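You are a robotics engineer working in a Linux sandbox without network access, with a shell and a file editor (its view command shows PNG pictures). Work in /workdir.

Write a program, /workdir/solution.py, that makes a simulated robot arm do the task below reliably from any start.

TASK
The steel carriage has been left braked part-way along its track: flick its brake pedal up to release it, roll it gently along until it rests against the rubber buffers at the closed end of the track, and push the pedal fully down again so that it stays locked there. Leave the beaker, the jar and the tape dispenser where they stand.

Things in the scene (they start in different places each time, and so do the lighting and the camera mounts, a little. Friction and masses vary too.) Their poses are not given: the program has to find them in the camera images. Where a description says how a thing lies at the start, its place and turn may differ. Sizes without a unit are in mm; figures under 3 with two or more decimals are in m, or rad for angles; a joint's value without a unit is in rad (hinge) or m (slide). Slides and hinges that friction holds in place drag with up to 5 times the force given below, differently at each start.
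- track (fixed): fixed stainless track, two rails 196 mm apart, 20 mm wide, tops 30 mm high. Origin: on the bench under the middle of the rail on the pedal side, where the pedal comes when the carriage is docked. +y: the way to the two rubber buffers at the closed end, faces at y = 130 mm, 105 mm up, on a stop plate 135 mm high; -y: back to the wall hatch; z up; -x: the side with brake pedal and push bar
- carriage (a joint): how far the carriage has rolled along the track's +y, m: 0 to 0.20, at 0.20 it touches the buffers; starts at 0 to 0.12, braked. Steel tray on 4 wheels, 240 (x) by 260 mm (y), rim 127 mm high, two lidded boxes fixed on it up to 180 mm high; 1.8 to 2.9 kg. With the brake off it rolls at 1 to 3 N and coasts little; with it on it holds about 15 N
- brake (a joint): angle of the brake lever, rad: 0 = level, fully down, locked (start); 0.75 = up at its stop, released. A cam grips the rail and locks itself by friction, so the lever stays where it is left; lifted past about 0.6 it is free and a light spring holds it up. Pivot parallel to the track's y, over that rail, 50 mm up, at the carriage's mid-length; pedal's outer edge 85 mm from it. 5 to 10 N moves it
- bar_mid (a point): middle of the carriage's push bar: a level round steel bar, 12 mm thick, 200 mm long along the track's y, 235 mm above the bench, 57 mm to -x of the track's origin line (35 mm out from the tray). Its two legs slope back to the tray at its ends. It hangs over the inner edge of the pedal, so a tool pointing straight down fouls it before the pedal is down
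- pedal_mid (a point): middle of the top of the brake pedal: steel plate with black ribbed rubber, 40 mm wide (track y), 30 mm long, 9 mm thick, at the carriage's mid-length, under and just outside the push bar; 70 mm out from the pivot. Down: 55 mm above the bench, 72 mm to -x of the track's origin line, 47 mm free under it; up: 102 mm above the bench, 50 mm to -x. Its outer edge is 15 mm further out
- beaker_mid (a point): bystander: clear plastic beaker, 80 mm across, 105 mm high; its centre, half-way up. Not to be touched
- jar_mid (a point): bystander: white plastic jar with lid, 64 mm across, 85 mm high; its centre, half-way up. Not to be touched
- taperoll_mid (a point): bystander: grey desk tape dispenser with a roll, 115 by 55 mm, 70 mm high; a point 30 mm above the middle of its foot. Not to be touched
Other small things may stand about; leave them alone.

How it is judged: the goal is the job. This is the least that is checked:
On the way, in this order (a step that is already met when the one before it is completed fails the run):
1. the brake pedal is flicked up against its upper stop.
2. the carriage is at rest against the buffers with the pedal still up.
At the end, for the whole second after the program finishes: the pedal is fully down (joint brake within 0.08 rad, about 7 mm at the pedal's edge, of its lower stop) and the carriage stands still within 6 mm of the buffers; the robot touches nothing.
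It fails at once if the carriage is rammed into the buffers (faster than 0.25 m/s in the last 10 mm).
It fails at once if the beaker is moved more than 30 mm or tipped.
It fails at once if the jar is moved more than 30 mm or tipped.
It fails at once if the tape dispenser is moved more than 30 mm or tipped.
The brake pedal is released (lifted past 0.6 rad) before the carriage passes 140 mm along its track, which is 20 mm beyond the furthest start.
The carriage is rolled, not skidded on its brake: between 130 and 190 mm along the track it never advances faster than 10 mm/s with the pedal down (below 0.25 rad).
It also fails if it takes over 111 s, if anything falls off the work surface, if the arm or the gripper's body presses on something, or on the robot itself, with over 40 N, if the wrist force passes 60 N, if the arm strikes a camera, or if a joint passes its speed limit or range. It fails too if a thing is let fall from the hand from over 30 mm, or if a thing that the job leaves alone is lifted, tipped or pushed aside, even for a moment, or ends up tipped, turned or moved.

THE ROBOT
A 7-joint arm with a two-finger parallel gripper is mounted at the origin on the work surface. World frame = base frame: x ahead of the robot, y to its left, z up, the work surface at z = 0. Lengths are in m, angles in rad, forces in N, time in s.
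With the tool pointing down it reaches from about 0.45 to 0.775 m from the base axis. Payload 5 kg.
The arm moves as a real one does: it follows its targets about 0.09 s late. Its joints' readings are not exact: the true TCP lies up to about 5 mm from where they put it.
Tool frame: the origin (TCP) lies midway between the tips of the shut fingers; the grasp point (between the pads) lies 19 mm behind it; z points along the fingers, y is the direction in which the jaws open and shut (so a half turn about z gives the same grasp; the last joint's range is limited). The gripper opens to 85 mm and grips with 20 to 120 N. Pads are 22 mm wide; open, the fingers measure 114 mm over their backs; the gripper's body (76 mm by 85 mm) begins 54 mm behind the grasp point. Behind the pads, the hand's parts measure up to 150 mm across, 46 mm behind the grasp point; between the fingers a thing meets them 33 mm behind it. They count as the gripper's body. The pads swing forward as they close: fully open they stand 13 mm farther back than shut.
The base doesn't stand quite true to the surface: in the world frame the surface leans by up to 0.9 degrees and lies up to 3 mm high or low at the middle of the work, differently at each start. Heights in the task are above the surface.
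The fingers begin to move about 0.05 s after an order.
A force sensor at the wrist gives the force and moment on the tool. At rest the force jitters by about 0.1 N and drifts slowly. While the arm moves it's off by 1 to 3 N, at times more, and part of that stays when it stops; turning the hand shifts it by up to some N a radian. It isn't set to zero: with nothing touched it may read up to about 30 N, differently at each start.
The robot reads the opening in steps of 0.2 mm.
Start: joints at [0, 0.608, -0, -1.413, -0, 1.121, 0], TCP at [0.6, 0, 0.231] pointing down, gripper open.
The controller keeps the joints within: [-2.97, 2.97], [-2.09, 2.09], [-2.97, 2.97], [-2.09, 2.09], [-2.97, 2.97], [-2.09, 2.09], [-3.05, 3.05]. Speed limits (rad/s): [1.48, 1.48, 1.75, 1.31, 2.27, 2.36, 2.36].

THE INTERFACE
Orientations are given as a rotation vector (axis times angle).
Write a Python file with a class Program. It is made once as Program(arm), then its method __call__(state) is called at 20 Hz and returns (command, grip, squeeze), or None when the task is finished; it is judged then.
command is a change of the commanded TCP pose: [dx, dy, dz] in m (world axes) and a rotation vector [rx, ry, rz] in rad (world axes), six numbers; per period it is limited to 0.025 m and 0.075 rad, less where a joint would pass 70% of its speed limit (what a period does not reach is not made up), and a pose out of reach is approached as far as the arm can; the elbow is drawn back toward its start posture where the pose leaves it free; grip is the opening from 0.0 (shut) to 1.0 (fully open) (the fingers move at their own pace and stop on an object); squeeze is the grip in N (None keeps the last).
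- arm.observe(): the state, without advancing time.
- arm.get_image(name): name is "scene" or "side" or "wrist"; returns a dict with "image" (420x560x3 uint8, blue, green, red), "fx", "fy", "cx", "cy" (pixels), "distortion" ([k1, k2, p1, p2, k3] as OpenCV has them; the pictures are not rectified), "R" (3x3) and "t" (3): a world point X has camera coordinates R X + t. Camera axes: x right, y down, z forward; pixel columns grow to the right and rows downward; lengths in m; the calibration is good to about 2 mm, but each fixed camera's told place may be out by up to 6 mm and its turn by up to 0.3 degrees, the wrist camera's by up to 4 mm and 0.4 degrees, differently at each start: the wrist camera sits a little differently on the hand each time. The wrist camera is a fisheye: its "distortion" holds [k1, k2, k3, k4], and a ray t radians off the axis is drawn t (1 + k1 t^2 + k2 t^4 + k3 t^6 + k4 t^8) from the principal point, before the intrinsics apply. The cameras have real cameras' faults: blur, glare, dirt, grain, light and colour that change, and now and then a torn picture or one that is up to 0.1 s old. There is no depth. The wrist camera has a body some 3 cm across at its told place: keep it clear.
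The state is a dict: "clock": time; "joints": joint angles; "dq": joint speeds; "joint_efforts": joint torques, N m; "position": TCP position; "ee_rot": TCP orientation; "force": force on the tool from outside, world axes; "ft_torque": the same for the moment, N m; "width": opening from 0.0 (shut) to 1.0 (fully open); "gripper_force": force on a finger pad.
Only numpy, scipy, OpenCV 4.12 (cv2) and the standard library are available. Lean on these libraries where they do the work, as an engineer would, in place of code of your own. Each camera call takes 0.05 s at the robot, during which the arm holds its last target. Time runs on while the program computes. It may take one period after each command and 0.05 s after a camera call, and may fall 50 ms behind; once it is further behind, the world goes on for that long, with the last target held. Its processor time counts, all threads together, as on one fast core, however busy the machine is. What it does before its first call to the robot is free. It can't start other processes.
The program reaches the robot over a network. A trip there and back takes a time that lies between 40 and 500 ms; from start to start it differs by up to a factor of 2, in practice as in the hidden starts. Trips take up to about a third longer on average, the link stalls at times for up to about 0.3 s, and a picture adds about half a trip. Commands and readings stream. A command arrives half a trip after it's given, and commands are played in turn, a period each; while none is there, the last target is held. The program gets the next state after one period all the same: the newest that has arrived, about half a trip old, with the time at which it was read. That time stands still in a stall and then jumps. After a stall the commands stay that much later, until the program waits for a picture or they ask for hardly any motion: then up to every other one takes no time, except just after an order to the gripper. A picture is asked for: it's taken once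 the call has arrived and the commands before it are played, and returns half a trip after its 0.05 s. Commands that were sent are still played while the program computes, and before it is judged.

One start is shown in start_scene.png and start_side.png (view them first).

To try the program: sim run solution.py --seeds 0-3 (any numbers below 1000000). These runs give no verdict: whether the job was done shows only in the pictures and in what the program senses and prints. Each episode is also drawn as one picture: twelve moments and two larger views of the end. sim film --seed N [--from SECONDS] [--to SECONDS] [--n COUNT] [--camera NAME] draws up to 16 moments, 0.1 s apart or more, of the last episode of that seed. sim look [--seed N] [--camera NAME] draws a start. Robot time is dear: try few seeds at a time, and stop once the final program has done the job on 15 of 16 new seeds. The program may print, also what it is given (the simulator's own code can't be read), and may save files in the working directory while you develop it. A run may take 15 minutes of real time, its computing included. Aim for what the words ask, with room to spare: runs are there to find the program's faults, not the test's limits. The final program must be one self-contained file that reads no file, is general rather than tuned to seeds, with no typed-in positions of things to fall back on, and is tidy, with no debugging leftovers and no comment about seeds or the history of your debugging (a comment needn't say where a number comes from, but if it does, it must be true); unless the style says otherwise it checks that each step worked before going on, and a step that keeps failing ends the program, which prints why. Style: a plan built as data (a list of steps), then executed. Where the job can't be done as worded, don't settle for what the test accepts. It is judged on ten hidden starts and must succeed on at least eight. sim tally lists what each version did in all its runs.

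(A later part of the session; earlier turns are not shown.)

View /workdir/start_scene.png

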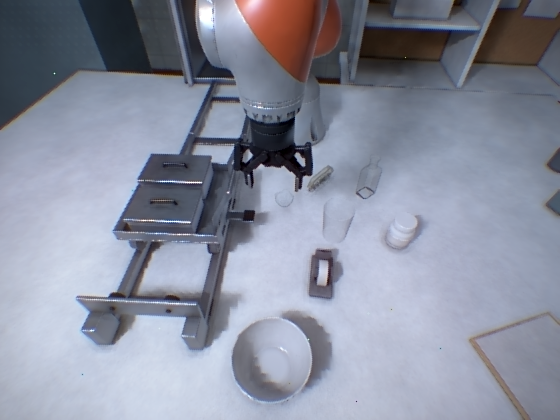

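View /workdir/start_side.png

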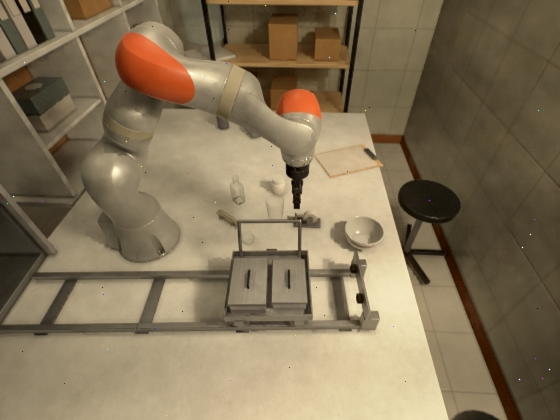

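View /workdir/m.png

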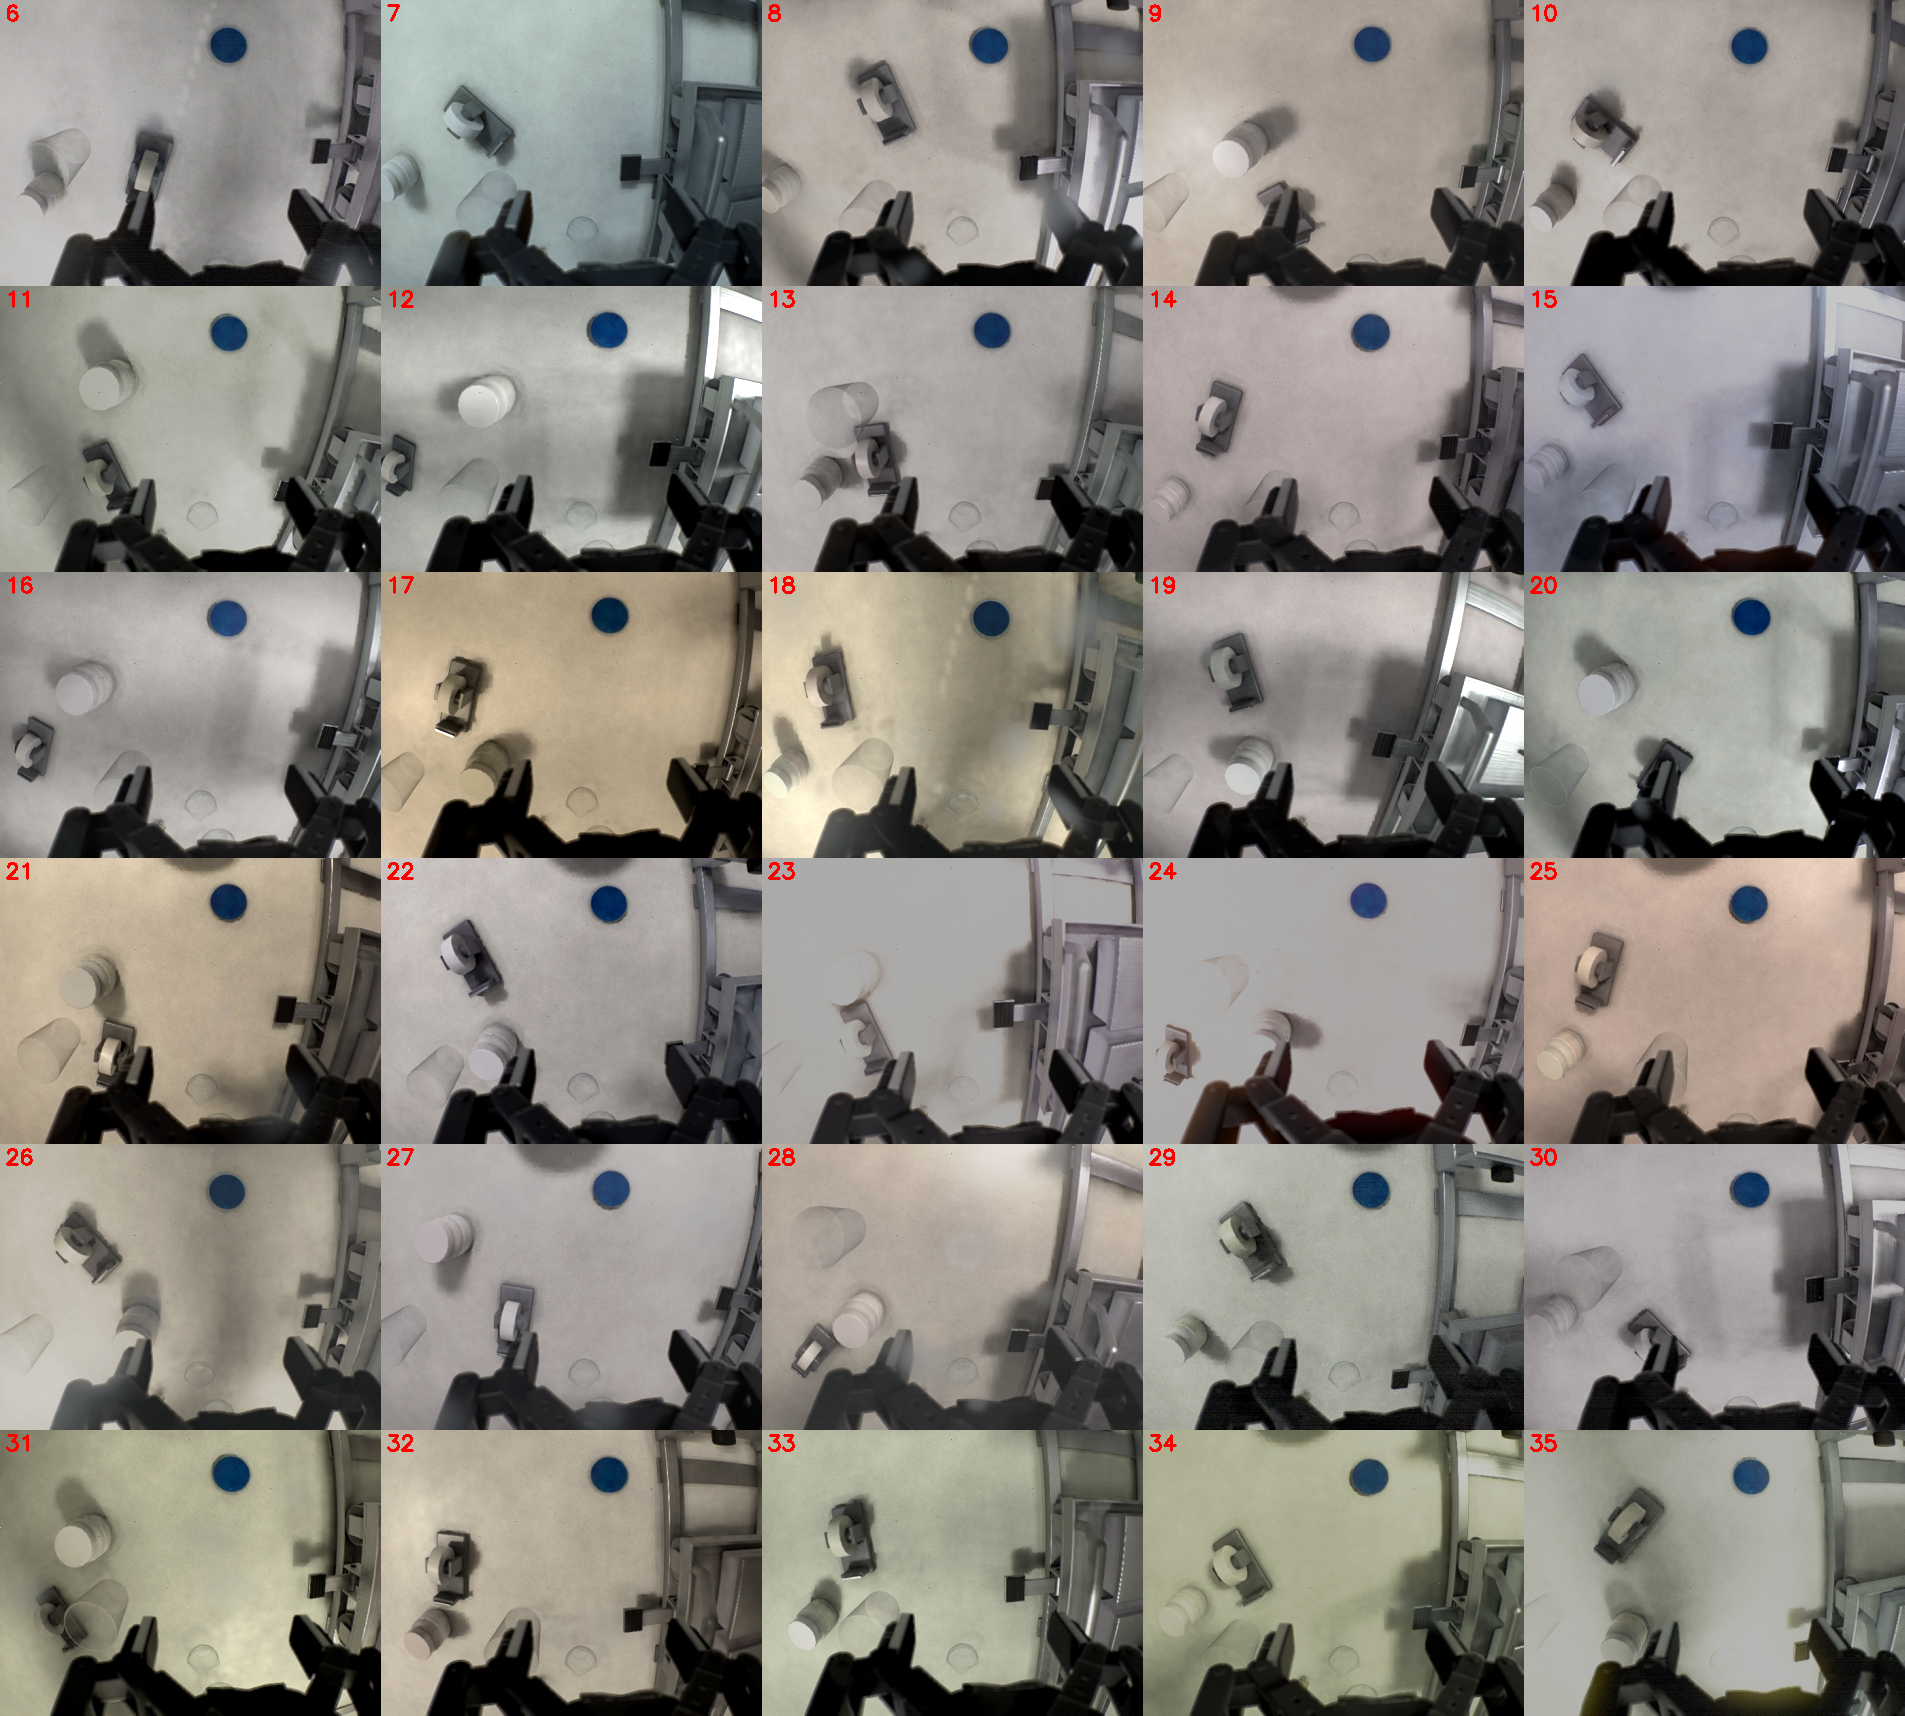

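```bash
cd /workdir; cat > v0.py <<'E'
import cv2,numpy as np,pickle
from scipy.spatial.transform import Rotation as Ro
def proj(im,X):
    c=X@im['R'].T+im['t']
    if len(im['distortion'])==4:
        r=np.hypot(c[...,0],c[...,1])+1e-12; t=np.arctan2(r,c[...,2]); k=t*(1+im['distortion'][0]*t*t)/r
    else: k=1/c[...,2]
    return np.stack([c[...,0]*k*im['fx']+im['cx'],c[...,1]*k*im['fy']+im['cy']],-1)
def ortho(im,o,yaw,z,xr,yr,res):
    x,y=np.meshgrid(np.arange(*xr,res),np.arange(yr[1],yr[0],-res))
    X=np.stack([x,y,x*0+z],-1)@Ro.from_rotvec([0,0,yaw]).as_matrix().T+[*o,0]
    return cv2.remap(im['image'],proj(im,X).astype('f4'),None,cv2.INTER_CUBIC)
if __name__=='__main__':
    from scipy.optimize import least_squares as ls
    out=[]
    for s,px,yaw in((0,(297,173),-98),(1,(217,228),-74),(2,(319,206),-93),(3,(342,269),-91)):
        r=pickle.load(open(f'data/c{s}.pkl','rb')); im=r[6][1]
        p=ls(lambda p:proj(im,np.r_[p,.055])-px,[.6,-.1]).x; print(p)
    r=pickle.load(open('data/c1.pkl','rb')); r0=pickle.load(open('data/c0.pkl','rb'));r2=pickle.load(open('data/c2.pkl','rb'))
    f=lambda i:cv2.resize((255*(i/np.percentile(i,99.5)).clip(0,1)**.7).astype('u1'),None,fx=1.8,fy=1.8,interpolation=cv2.INTER_CUBIC)
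    cv2.imwrite('m.png',np.vstack([np.hstack([f(r[9][1]['image']),f(r0[6][1]['image'])]),np.hstack([f(r2[2][1]['image']),f(r2[4][1]['image'])])]))
E
python3 v0.py
```

View /workdir/m.png

```text
[ 0.58734653 -0.14028328]
[ 0.51819351 -0.0425823 ]
[ 0.54678074 -0.16736288]
[ 0.46074766 -0.20096865]
```

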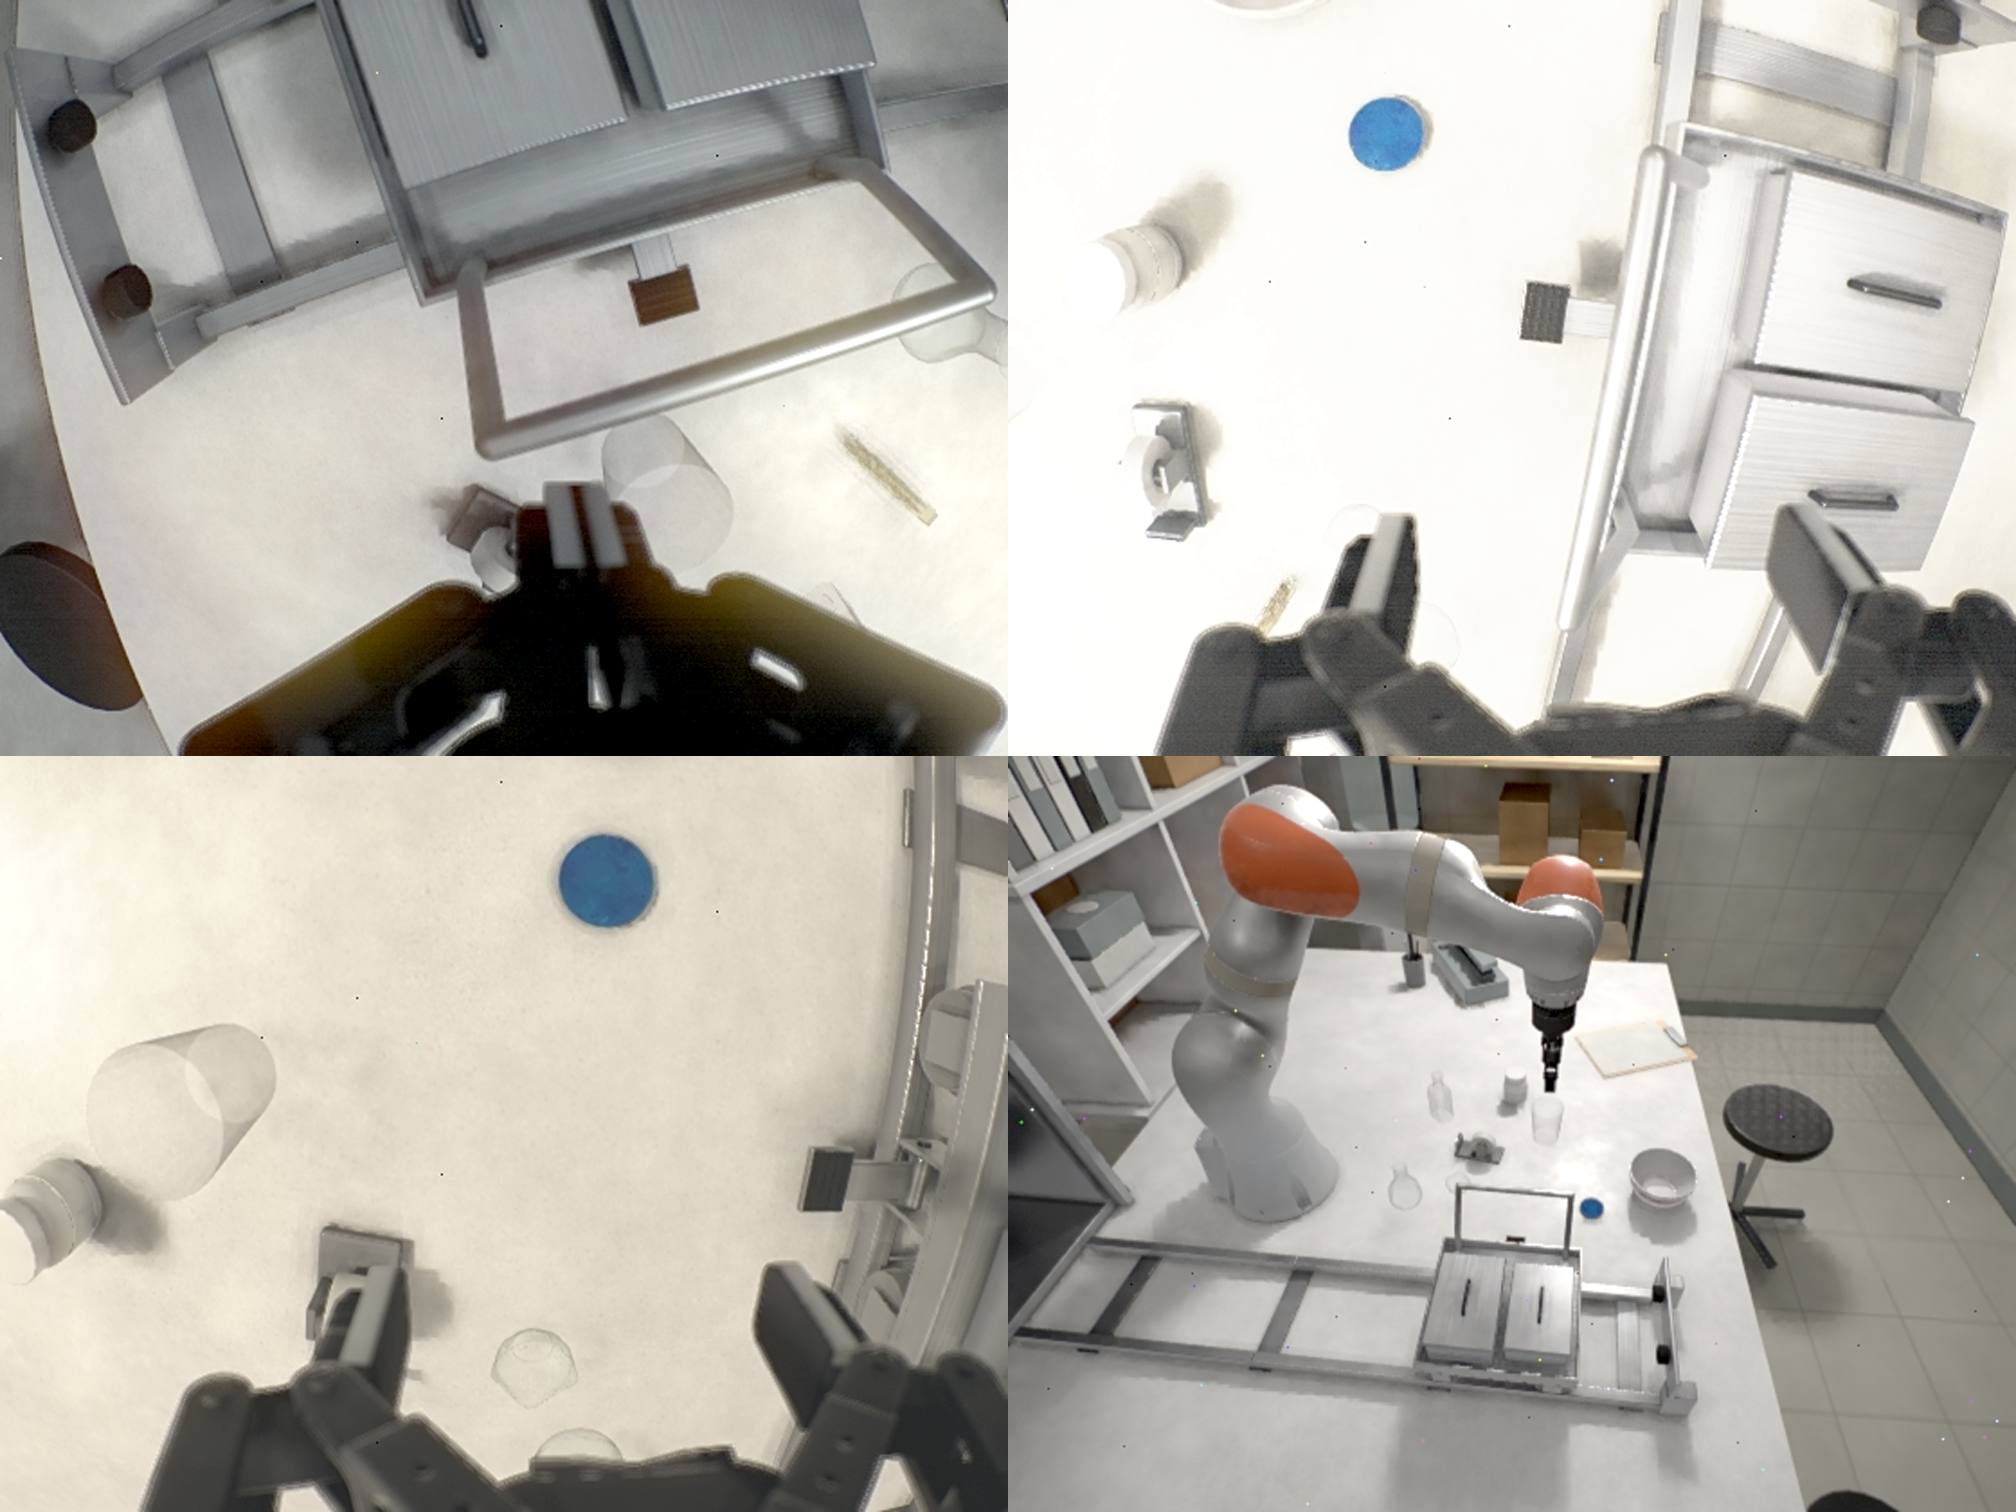

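```bash
cd /workdir; cat > vis.py <<'E'
from dataclasses import dataclass, replace
from typing import Callable, Optional

import cv2
import numpy as np
from scipy import ndimage, optimize
from scipy.spatial.transform import Rotation

cv2.setNumThreads(1)

X, Y, Z = np.eye(3)

# Geometry in m, in the carriage's frame: the track's axes, on the bench under the brake pivot.
RAIL_XS, RAIL_HALF_WIDTH, RAIL_TOP = (0.0, 0.196), 0.010, 0.030
TRAY_XS, TRAY_HALF_LENGTH, TRAY_RIM = (-0.022, 0.218), 0.130, 0.127
BAR_MID, BAR_HALF_LENGTH, BAR_RADIUS = np.array([-0.057, 0.0, 0.235]), 0.100, 0.006
PIVOT = np.array([-0.002, 0.0, 0.050])
PEDAL_REACH, PEDAL_HALF_LENGTH, PEDAL_HALF_WIDTH, PEDAL_TOP = 0.070, 0.015, 0.020, 0.005
BRAKE_UP = 0.75
PLATE_Y, PLATE_TOP = 0.150, 0.135  # the stop plate, with the carriage docked
TRAVEL_RANGE = (0.08, 0.20)


class StepFailed(Exception):
    """A step did not have the effect it should."""


@dataclass(frozen=True)
class Frame:
    """An upright frame in the world."""
    origin: np.ndarray
    yaw: float

    @property
    def rotation(self):
        return Rotation.from_rotvec(self.yaw * Z)

    def world(self, points):
        return self.origin + np.asarray(points) @ self.rotation.as_matrix().T

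    def local(self, points):
        return (points - self.origin) @ self.rotation.as_matrix()

    def shifted(self, offset, turn=0.0):
        return Frame(self.world(offset), self.yaw + turn)


def lever_axes(angle):
    """Unit vectors outward along the brake lever and the way it lifts."""
    c, s = np.cos(angle), np.sin(angle)
    return np.array([-c, 0.0, s]), np.array([s, 0.0, c])


def lever_point(angle, reach=PEDAL_REACH, height=PEDAL_TOP):
    outward, lift = lever_axes(angle)
    return PIVOT + reach * outward + height * lift


def unit(vectors):
    return vectors / (np.linalg.norm(vectors, axis=-1, keepdims=True) + 1e-12)


# ---------------------------------------------------------------- vision

class View:
    """A calibrated picture, kept as log brightness so that contrasts don't depend on the light."""

    def __init__(self, shot):
        self.shot = shot
        self.eye = -shot["R"].T @ shot["t"]
        grey = cv2.cvtColor(shot["image"], cv2.COLOR_BGR2GRAY).astype(np.float32)
        self.log = np.log(grey + 0.1 * np.median(grey) + 1.0)
        self.blurred = {}

    def project(self, points):
        shot = self.shot
        rays = points @ shot["R"].T + shot["t"]
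        x, y = (rays[..., i] / np.maximum(rays[..., 2], 1e-3) for i in (0, 1))
        r2 = x * x + y * y + 1e-12
        if len(shot["distortion"]) == 4:
            theta = np.arctan(np.sqrt(r2))
            scale = theta * np.polyval([*shot["distortion"][::-1], 1.0], theta ** 2) / np.sqrt(r2)
            u, v = x * scale, y * scale
        else:
            k1, k2, p1, p2, k3 = shot["distortion"]
            scale = np.polyval([k3, k2, k1, 1.0], r2) + 2 * (p1 * y + p2 * x)
            u, v = x * scale + p2 * r2, y * scale + p1 * r2
        return np.stack([u * shot["fx"] + shot["cx"], v * shot["fy"] + shot["cy"]], axis=-1)

    def sample(self, pixels, blur):
        """Smoothed log brightness; NaN outside the picture."""
        if blur not in self.blurred:
            self.blurred[blur] = cv2.GaussianBlur(self.log, (0, 0), blur)
        return ndimage.map_coordinates(self.blurred[blur], [pixels[..., 1], pixels[..., 0]],
                                       order=1, cval=np.nan)

    def contrast(self, points, tangents, blur):
        """The step in brightness across world edges, given as points and their directions."""
        pixels = self.project(points)
        along = unit(self.project(points + 0.002 * tangents) - pixels)
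        across = 1.3 * blur * along[..., ::-1] * [-1, 1]
        return np.nan_to_num(self.sample(pixels + across, blur) - self.sample(pixels - across, blur))


def edge_samples(segments, spacing):
    """Evenly spaced points on line segments, and the direction at each."""
    points, tangents = [], []
    for a, b in np.asarray(segments, float):
        count = max(2, round(np.linalg.norm(b - a) / spacing))
        points.append(a + np.outer((np.arange(count) + 0.5) / count, b - a))
        tangents.append(np.tile(unit(b - a), (count, 1)))
    return np.vstack(points), np.vstack(tangents)


def loop(corners):
    return list(zip(corners, np.roll(corners, -1, axis=0)))


def carriage_edges(eye):
    """The outlines of the rails, the tray's rim and the push bar as seen from eye."""
    near, far = TRAY_XS
    segments = loop([(x, side * TRAY_HALF_LENGTH, TRAY_RIM)
                     for x, side in ((near, -1), (far, -1), (far, 1), (near, 1))])
    for side in (-1, 1):
        for x in np.add(RAIL_XS, side * RAIL_HALF_WIDTH):
            flank_seen = side * (eye[0] - x) > 0
            z = 0.005 if flank_seen else RAIL_TOP
            segments += [((x, a, z), (x, b, z)) for a, b in ((-0.55, -0.15), (0.15, 0.21))]
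    ends = [BAR_MID + side * BAR_HALF_LENGTH * Y for side in (-1, 1)]
    for a, b in [ends] + [(end, np.array([near, end[1], TRAY_RIM])) for end in ends]:
        limb = BAR_RADIUS * unit(np.cross(b - a, eye - a))
        segments += [(a + limb, b + limb), (a - limb, b - limb)]
    return edge_samples(segments, 0.015)


def edge_support(view, frame, edges, blur):
    """How well the picture shows these edges, whichever side is the brighter: 0 to 1."""
    points, tangents = edges
    steps = view.contrast(frame.world(points), frame.rotation.apply(tangents), blur)
    return np.tanh(np.abs(steps) / 0.2).mean()


def maximise(score, steps):
    """The local maximum of score near zero, and its value; steps gives each parameter's scale."""
    n = len(steps)
    best = optimize.minimize(
        lambda p: -score(p * steps), np.zeros(n), method="Nelder-Mead",
        options={"initial_simplex": np.vstack([np.zeros(n), np.eye(n)]), "xatol": 0.03, "fatol": 1e-3})
    return best.x * steps, -best.fun


def dark_spots(view, count=8):
    """Pedal-sized dark patches within the arm's reach, as points at the pedal's height."""
    cell = 0.003
    xs, ys = np.meshgrid(np.arange(0.25, 0.85, cell), np.arange(-0.6, 0.6, cell))
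    grid = np.stack([xs, ys, np.full_like(xs, lever_point(0.0)[2])], axis=-1)
    plan = np.nan_to_num(view.sample(view.project(grid), 1.0), nan=float(view.log.min()))
    dark = cv2.morphologyEx(plan, cv2.MORPH_BLACKHAT, cv2.getStructuringElement(cv2.MORPH_ELLIPSE, (19, 19)))
    dark = cv2.GaussianBlur(dark, (0, 0), 3.5) - cv2.GaussianBlur(dark, (0, 0), 8)
    peaks = dark == ndimage.maximum_filter(dark, 11)
    return grid[peaks][np.argsort(-dark[peaks])[:count]]


def refine_carriage(view, frame):
    """The carriage's frame that fits this one view best, and how well."""
    edges = carriage_edges(frame.local(view.eye))
    for blur in (2.0, 1.0):
        (dx, dy, turn), support = maximise(
            lambda p: edge_support(view, frame.shifted([p[0], p[1], 0.0], p[2]), edges, blur),
            blur * np.array([0.002, 0.002, 0.008]))
        frame = frame.shifted([dx, dy, 0.0], turn)
    return frame, support


def find_carriage(views):
    """Try each dark spot as the pedal, at every yaw; keep the frame whose edges all views show best."""
    yaws = np.radians(np.arange(-180.0, 180.0, 2.0))
    turns = Rotation.from_rotvec(np.outer(yaws, Z)).as_matrix().transpose(0, 2, 1)
    points, tangents = (part[::2] for part in carriage_edges(eye=Z))
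    points, tangents = (points - lever_point(0.0)) @ turns, tangents @ turns
    guesses = []
    for spot in np.vstack([dark_spots(view) for view in views]):
        support = sum(np.tanh(np.abs(view.contrast(spot + points, tangents, 2.0)) / 0.2).mean(axis=1)
                      for view in views)
        guesses.append((support.max() - np.median(support), Frame(spot, yaws[support.argmax()]).shifted(-lever_point(0.0))))
    guesses.sort(key=lambda guess: -guess[0])
    fits = [[refine_carriage(view, frame) for view in views] for _, frame in guesses[:4]]
    print([(round(g[0],2),g[1].origin[:2].round(3).tolist()) for g in guesses[:6]])
    return max(fits, key=lambda fit: sum(support for _, support in fit))
E
cat > t1.py <<'E'
from vis import *
import pickle,time
from v0 import ortho
np.set_printoptions(precision=4,suppress=True)
rows=[];O=[]
for s in range(4):
    r=pickle.load(open(f'data/c{s}.pkl','rb')); V=[View(r[i][1]) for i in(3,4,5)]
    print([x[2]['position'] for x in (r[3],r[6],r[7])])
    t=time.process_time(); F=find_carriage(V); print(time.process_time()-t)
    row=[];o=[]
    for v,(f,sc) in zip(V,F):
        print(f.origin,np.degrees(f.yaw),sc)
        i=cv2.resize(v.shot['image'],None,fx=1.2,fy=1.2)
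        for p in v.project(f.world(carriage_edges(f.local(v.eye))[0])): cv2.circle(i,tuple(((p+.5)*1.2).astype(int).tolist()),1,(0,0,255),-1)
        row.append(i)
        o.append(ortho(v.shot,f.origin[:2],f.yaw,.135,(-.1,.3),(.1,.45),.001))
    rows.append(np.hstack(row));O.append(np.vstack(o[:2]))
cv2.imwrite('m.png',np.vstack(rows));cv2.imwrite('m2.png',np.hstack(O))
E
python3 t1.py
```

View /workdir/m.png

View /workdir/m2.png

```text
[array([0.6 , 0.  , 0.33]), array([ 0.6 , -0.14,  0.33]), array([ 0.6 , -0.04,  0.3 ])]
[(np.float32(0.95), [0.579, -0.218]), (np.float32(0.91), [0.581, -0.213]), (np.float32(0.57), [0.412, 0.027]), (np.float32(0.52), [0.709, -0.147]), (np.float32(0.5), [0.355, 0.036]), (np.float32(0.48), [0.525, 0.081])]
0.48623974999999997
[ 0.5797 -0.2203  0.    ] -98.05955984460084 0.6170790791511536
[ 0.581  -0.2216  0.    ] -95.26515077775063 0.7292494177818298
[ 0.5697 -0.2129  0.    ] -95.66990541348103 0.3188682198524475
[array([ 0.6 , -0.  ,  0.33]), array([ 0.6 , -0.14,  0.33]), array([ 0.6 , -0.04,  0.3 ])]
[(np.float32(1.18), [0.539, -0.11]), (np.float32(1.13), [0.554, -0.11]), (np.float32(0.77), [0.609, -0.118]), (np.float32(0.61), [0.834, -0.089]), (np.float32(0.61), [0.834, -0.092]), (np.float32(0.59), [0.622, -0.139])]
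0.5056604199999999
[ 0.55   -0.1113  0.    ] -72.26307673028376 0.6723585724830627
[ 0.5431 -0.1196  0.    ] -70.34790713939341 0.8171713948249817
[ 0.5562 -0.1042  0.    ] -71.28859787805334 0.3839312493801117
[array([ 0.6 , -0.  ,  0.33]), array([ 0.6 , -0.14,  0.33]), array([ 0.6 , -0.04,  0.3 ])]
[(np.float32(1.0), [0.542, -0.237]), (np.float32(0.96), [0.544, -0.234]), (np.float32(0.57), [0.656, -0.261]), (np.float32(0.48), [0.443, 0.068]), (np.float32(0.47), [0.395, 0.051]), (np.float32(0.47), [0.725, -0.098])]
0.5192195099999997
[ 0.5468 -0.2398  0.    ] -93.30191278583156 0.5926088690757751
[ 0.5533 -0.2467  0.    ] -92.73207139981727 0.7757436633110046
[ 0.5376 -0.2411  0.    ] -92.96465946908408 0.31367915868759155
[array([ 0.6 , -0.  ,  0.33]), array([ 0.6 , -0.14,  0.33]), array([ 0.6 , -0.04,  0.3 ])]
[(np.float32(1.0), [0.466, -0.273]), (np.float32(0.99), [0.472, -0.273]), (np.float32(0.53), [0.412, -0.312]), (np.float32(0.53), [0.399, 0.053]), (np.float32(0.49), [0.406, 0.107]), (np.float32(0.48), [0.706, -0.4])]
0.5159156600000001
[ 0.4683 -0.2718  0.    ] -87.3057563246994 0.7130555510520935
[ 0.4683 -0.2867  0.    ] -87.07352589848948 0.8240726590156555
[ 0.4703 -0.2732  0.    ] -87.672211296711 0.2816765010356903
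```

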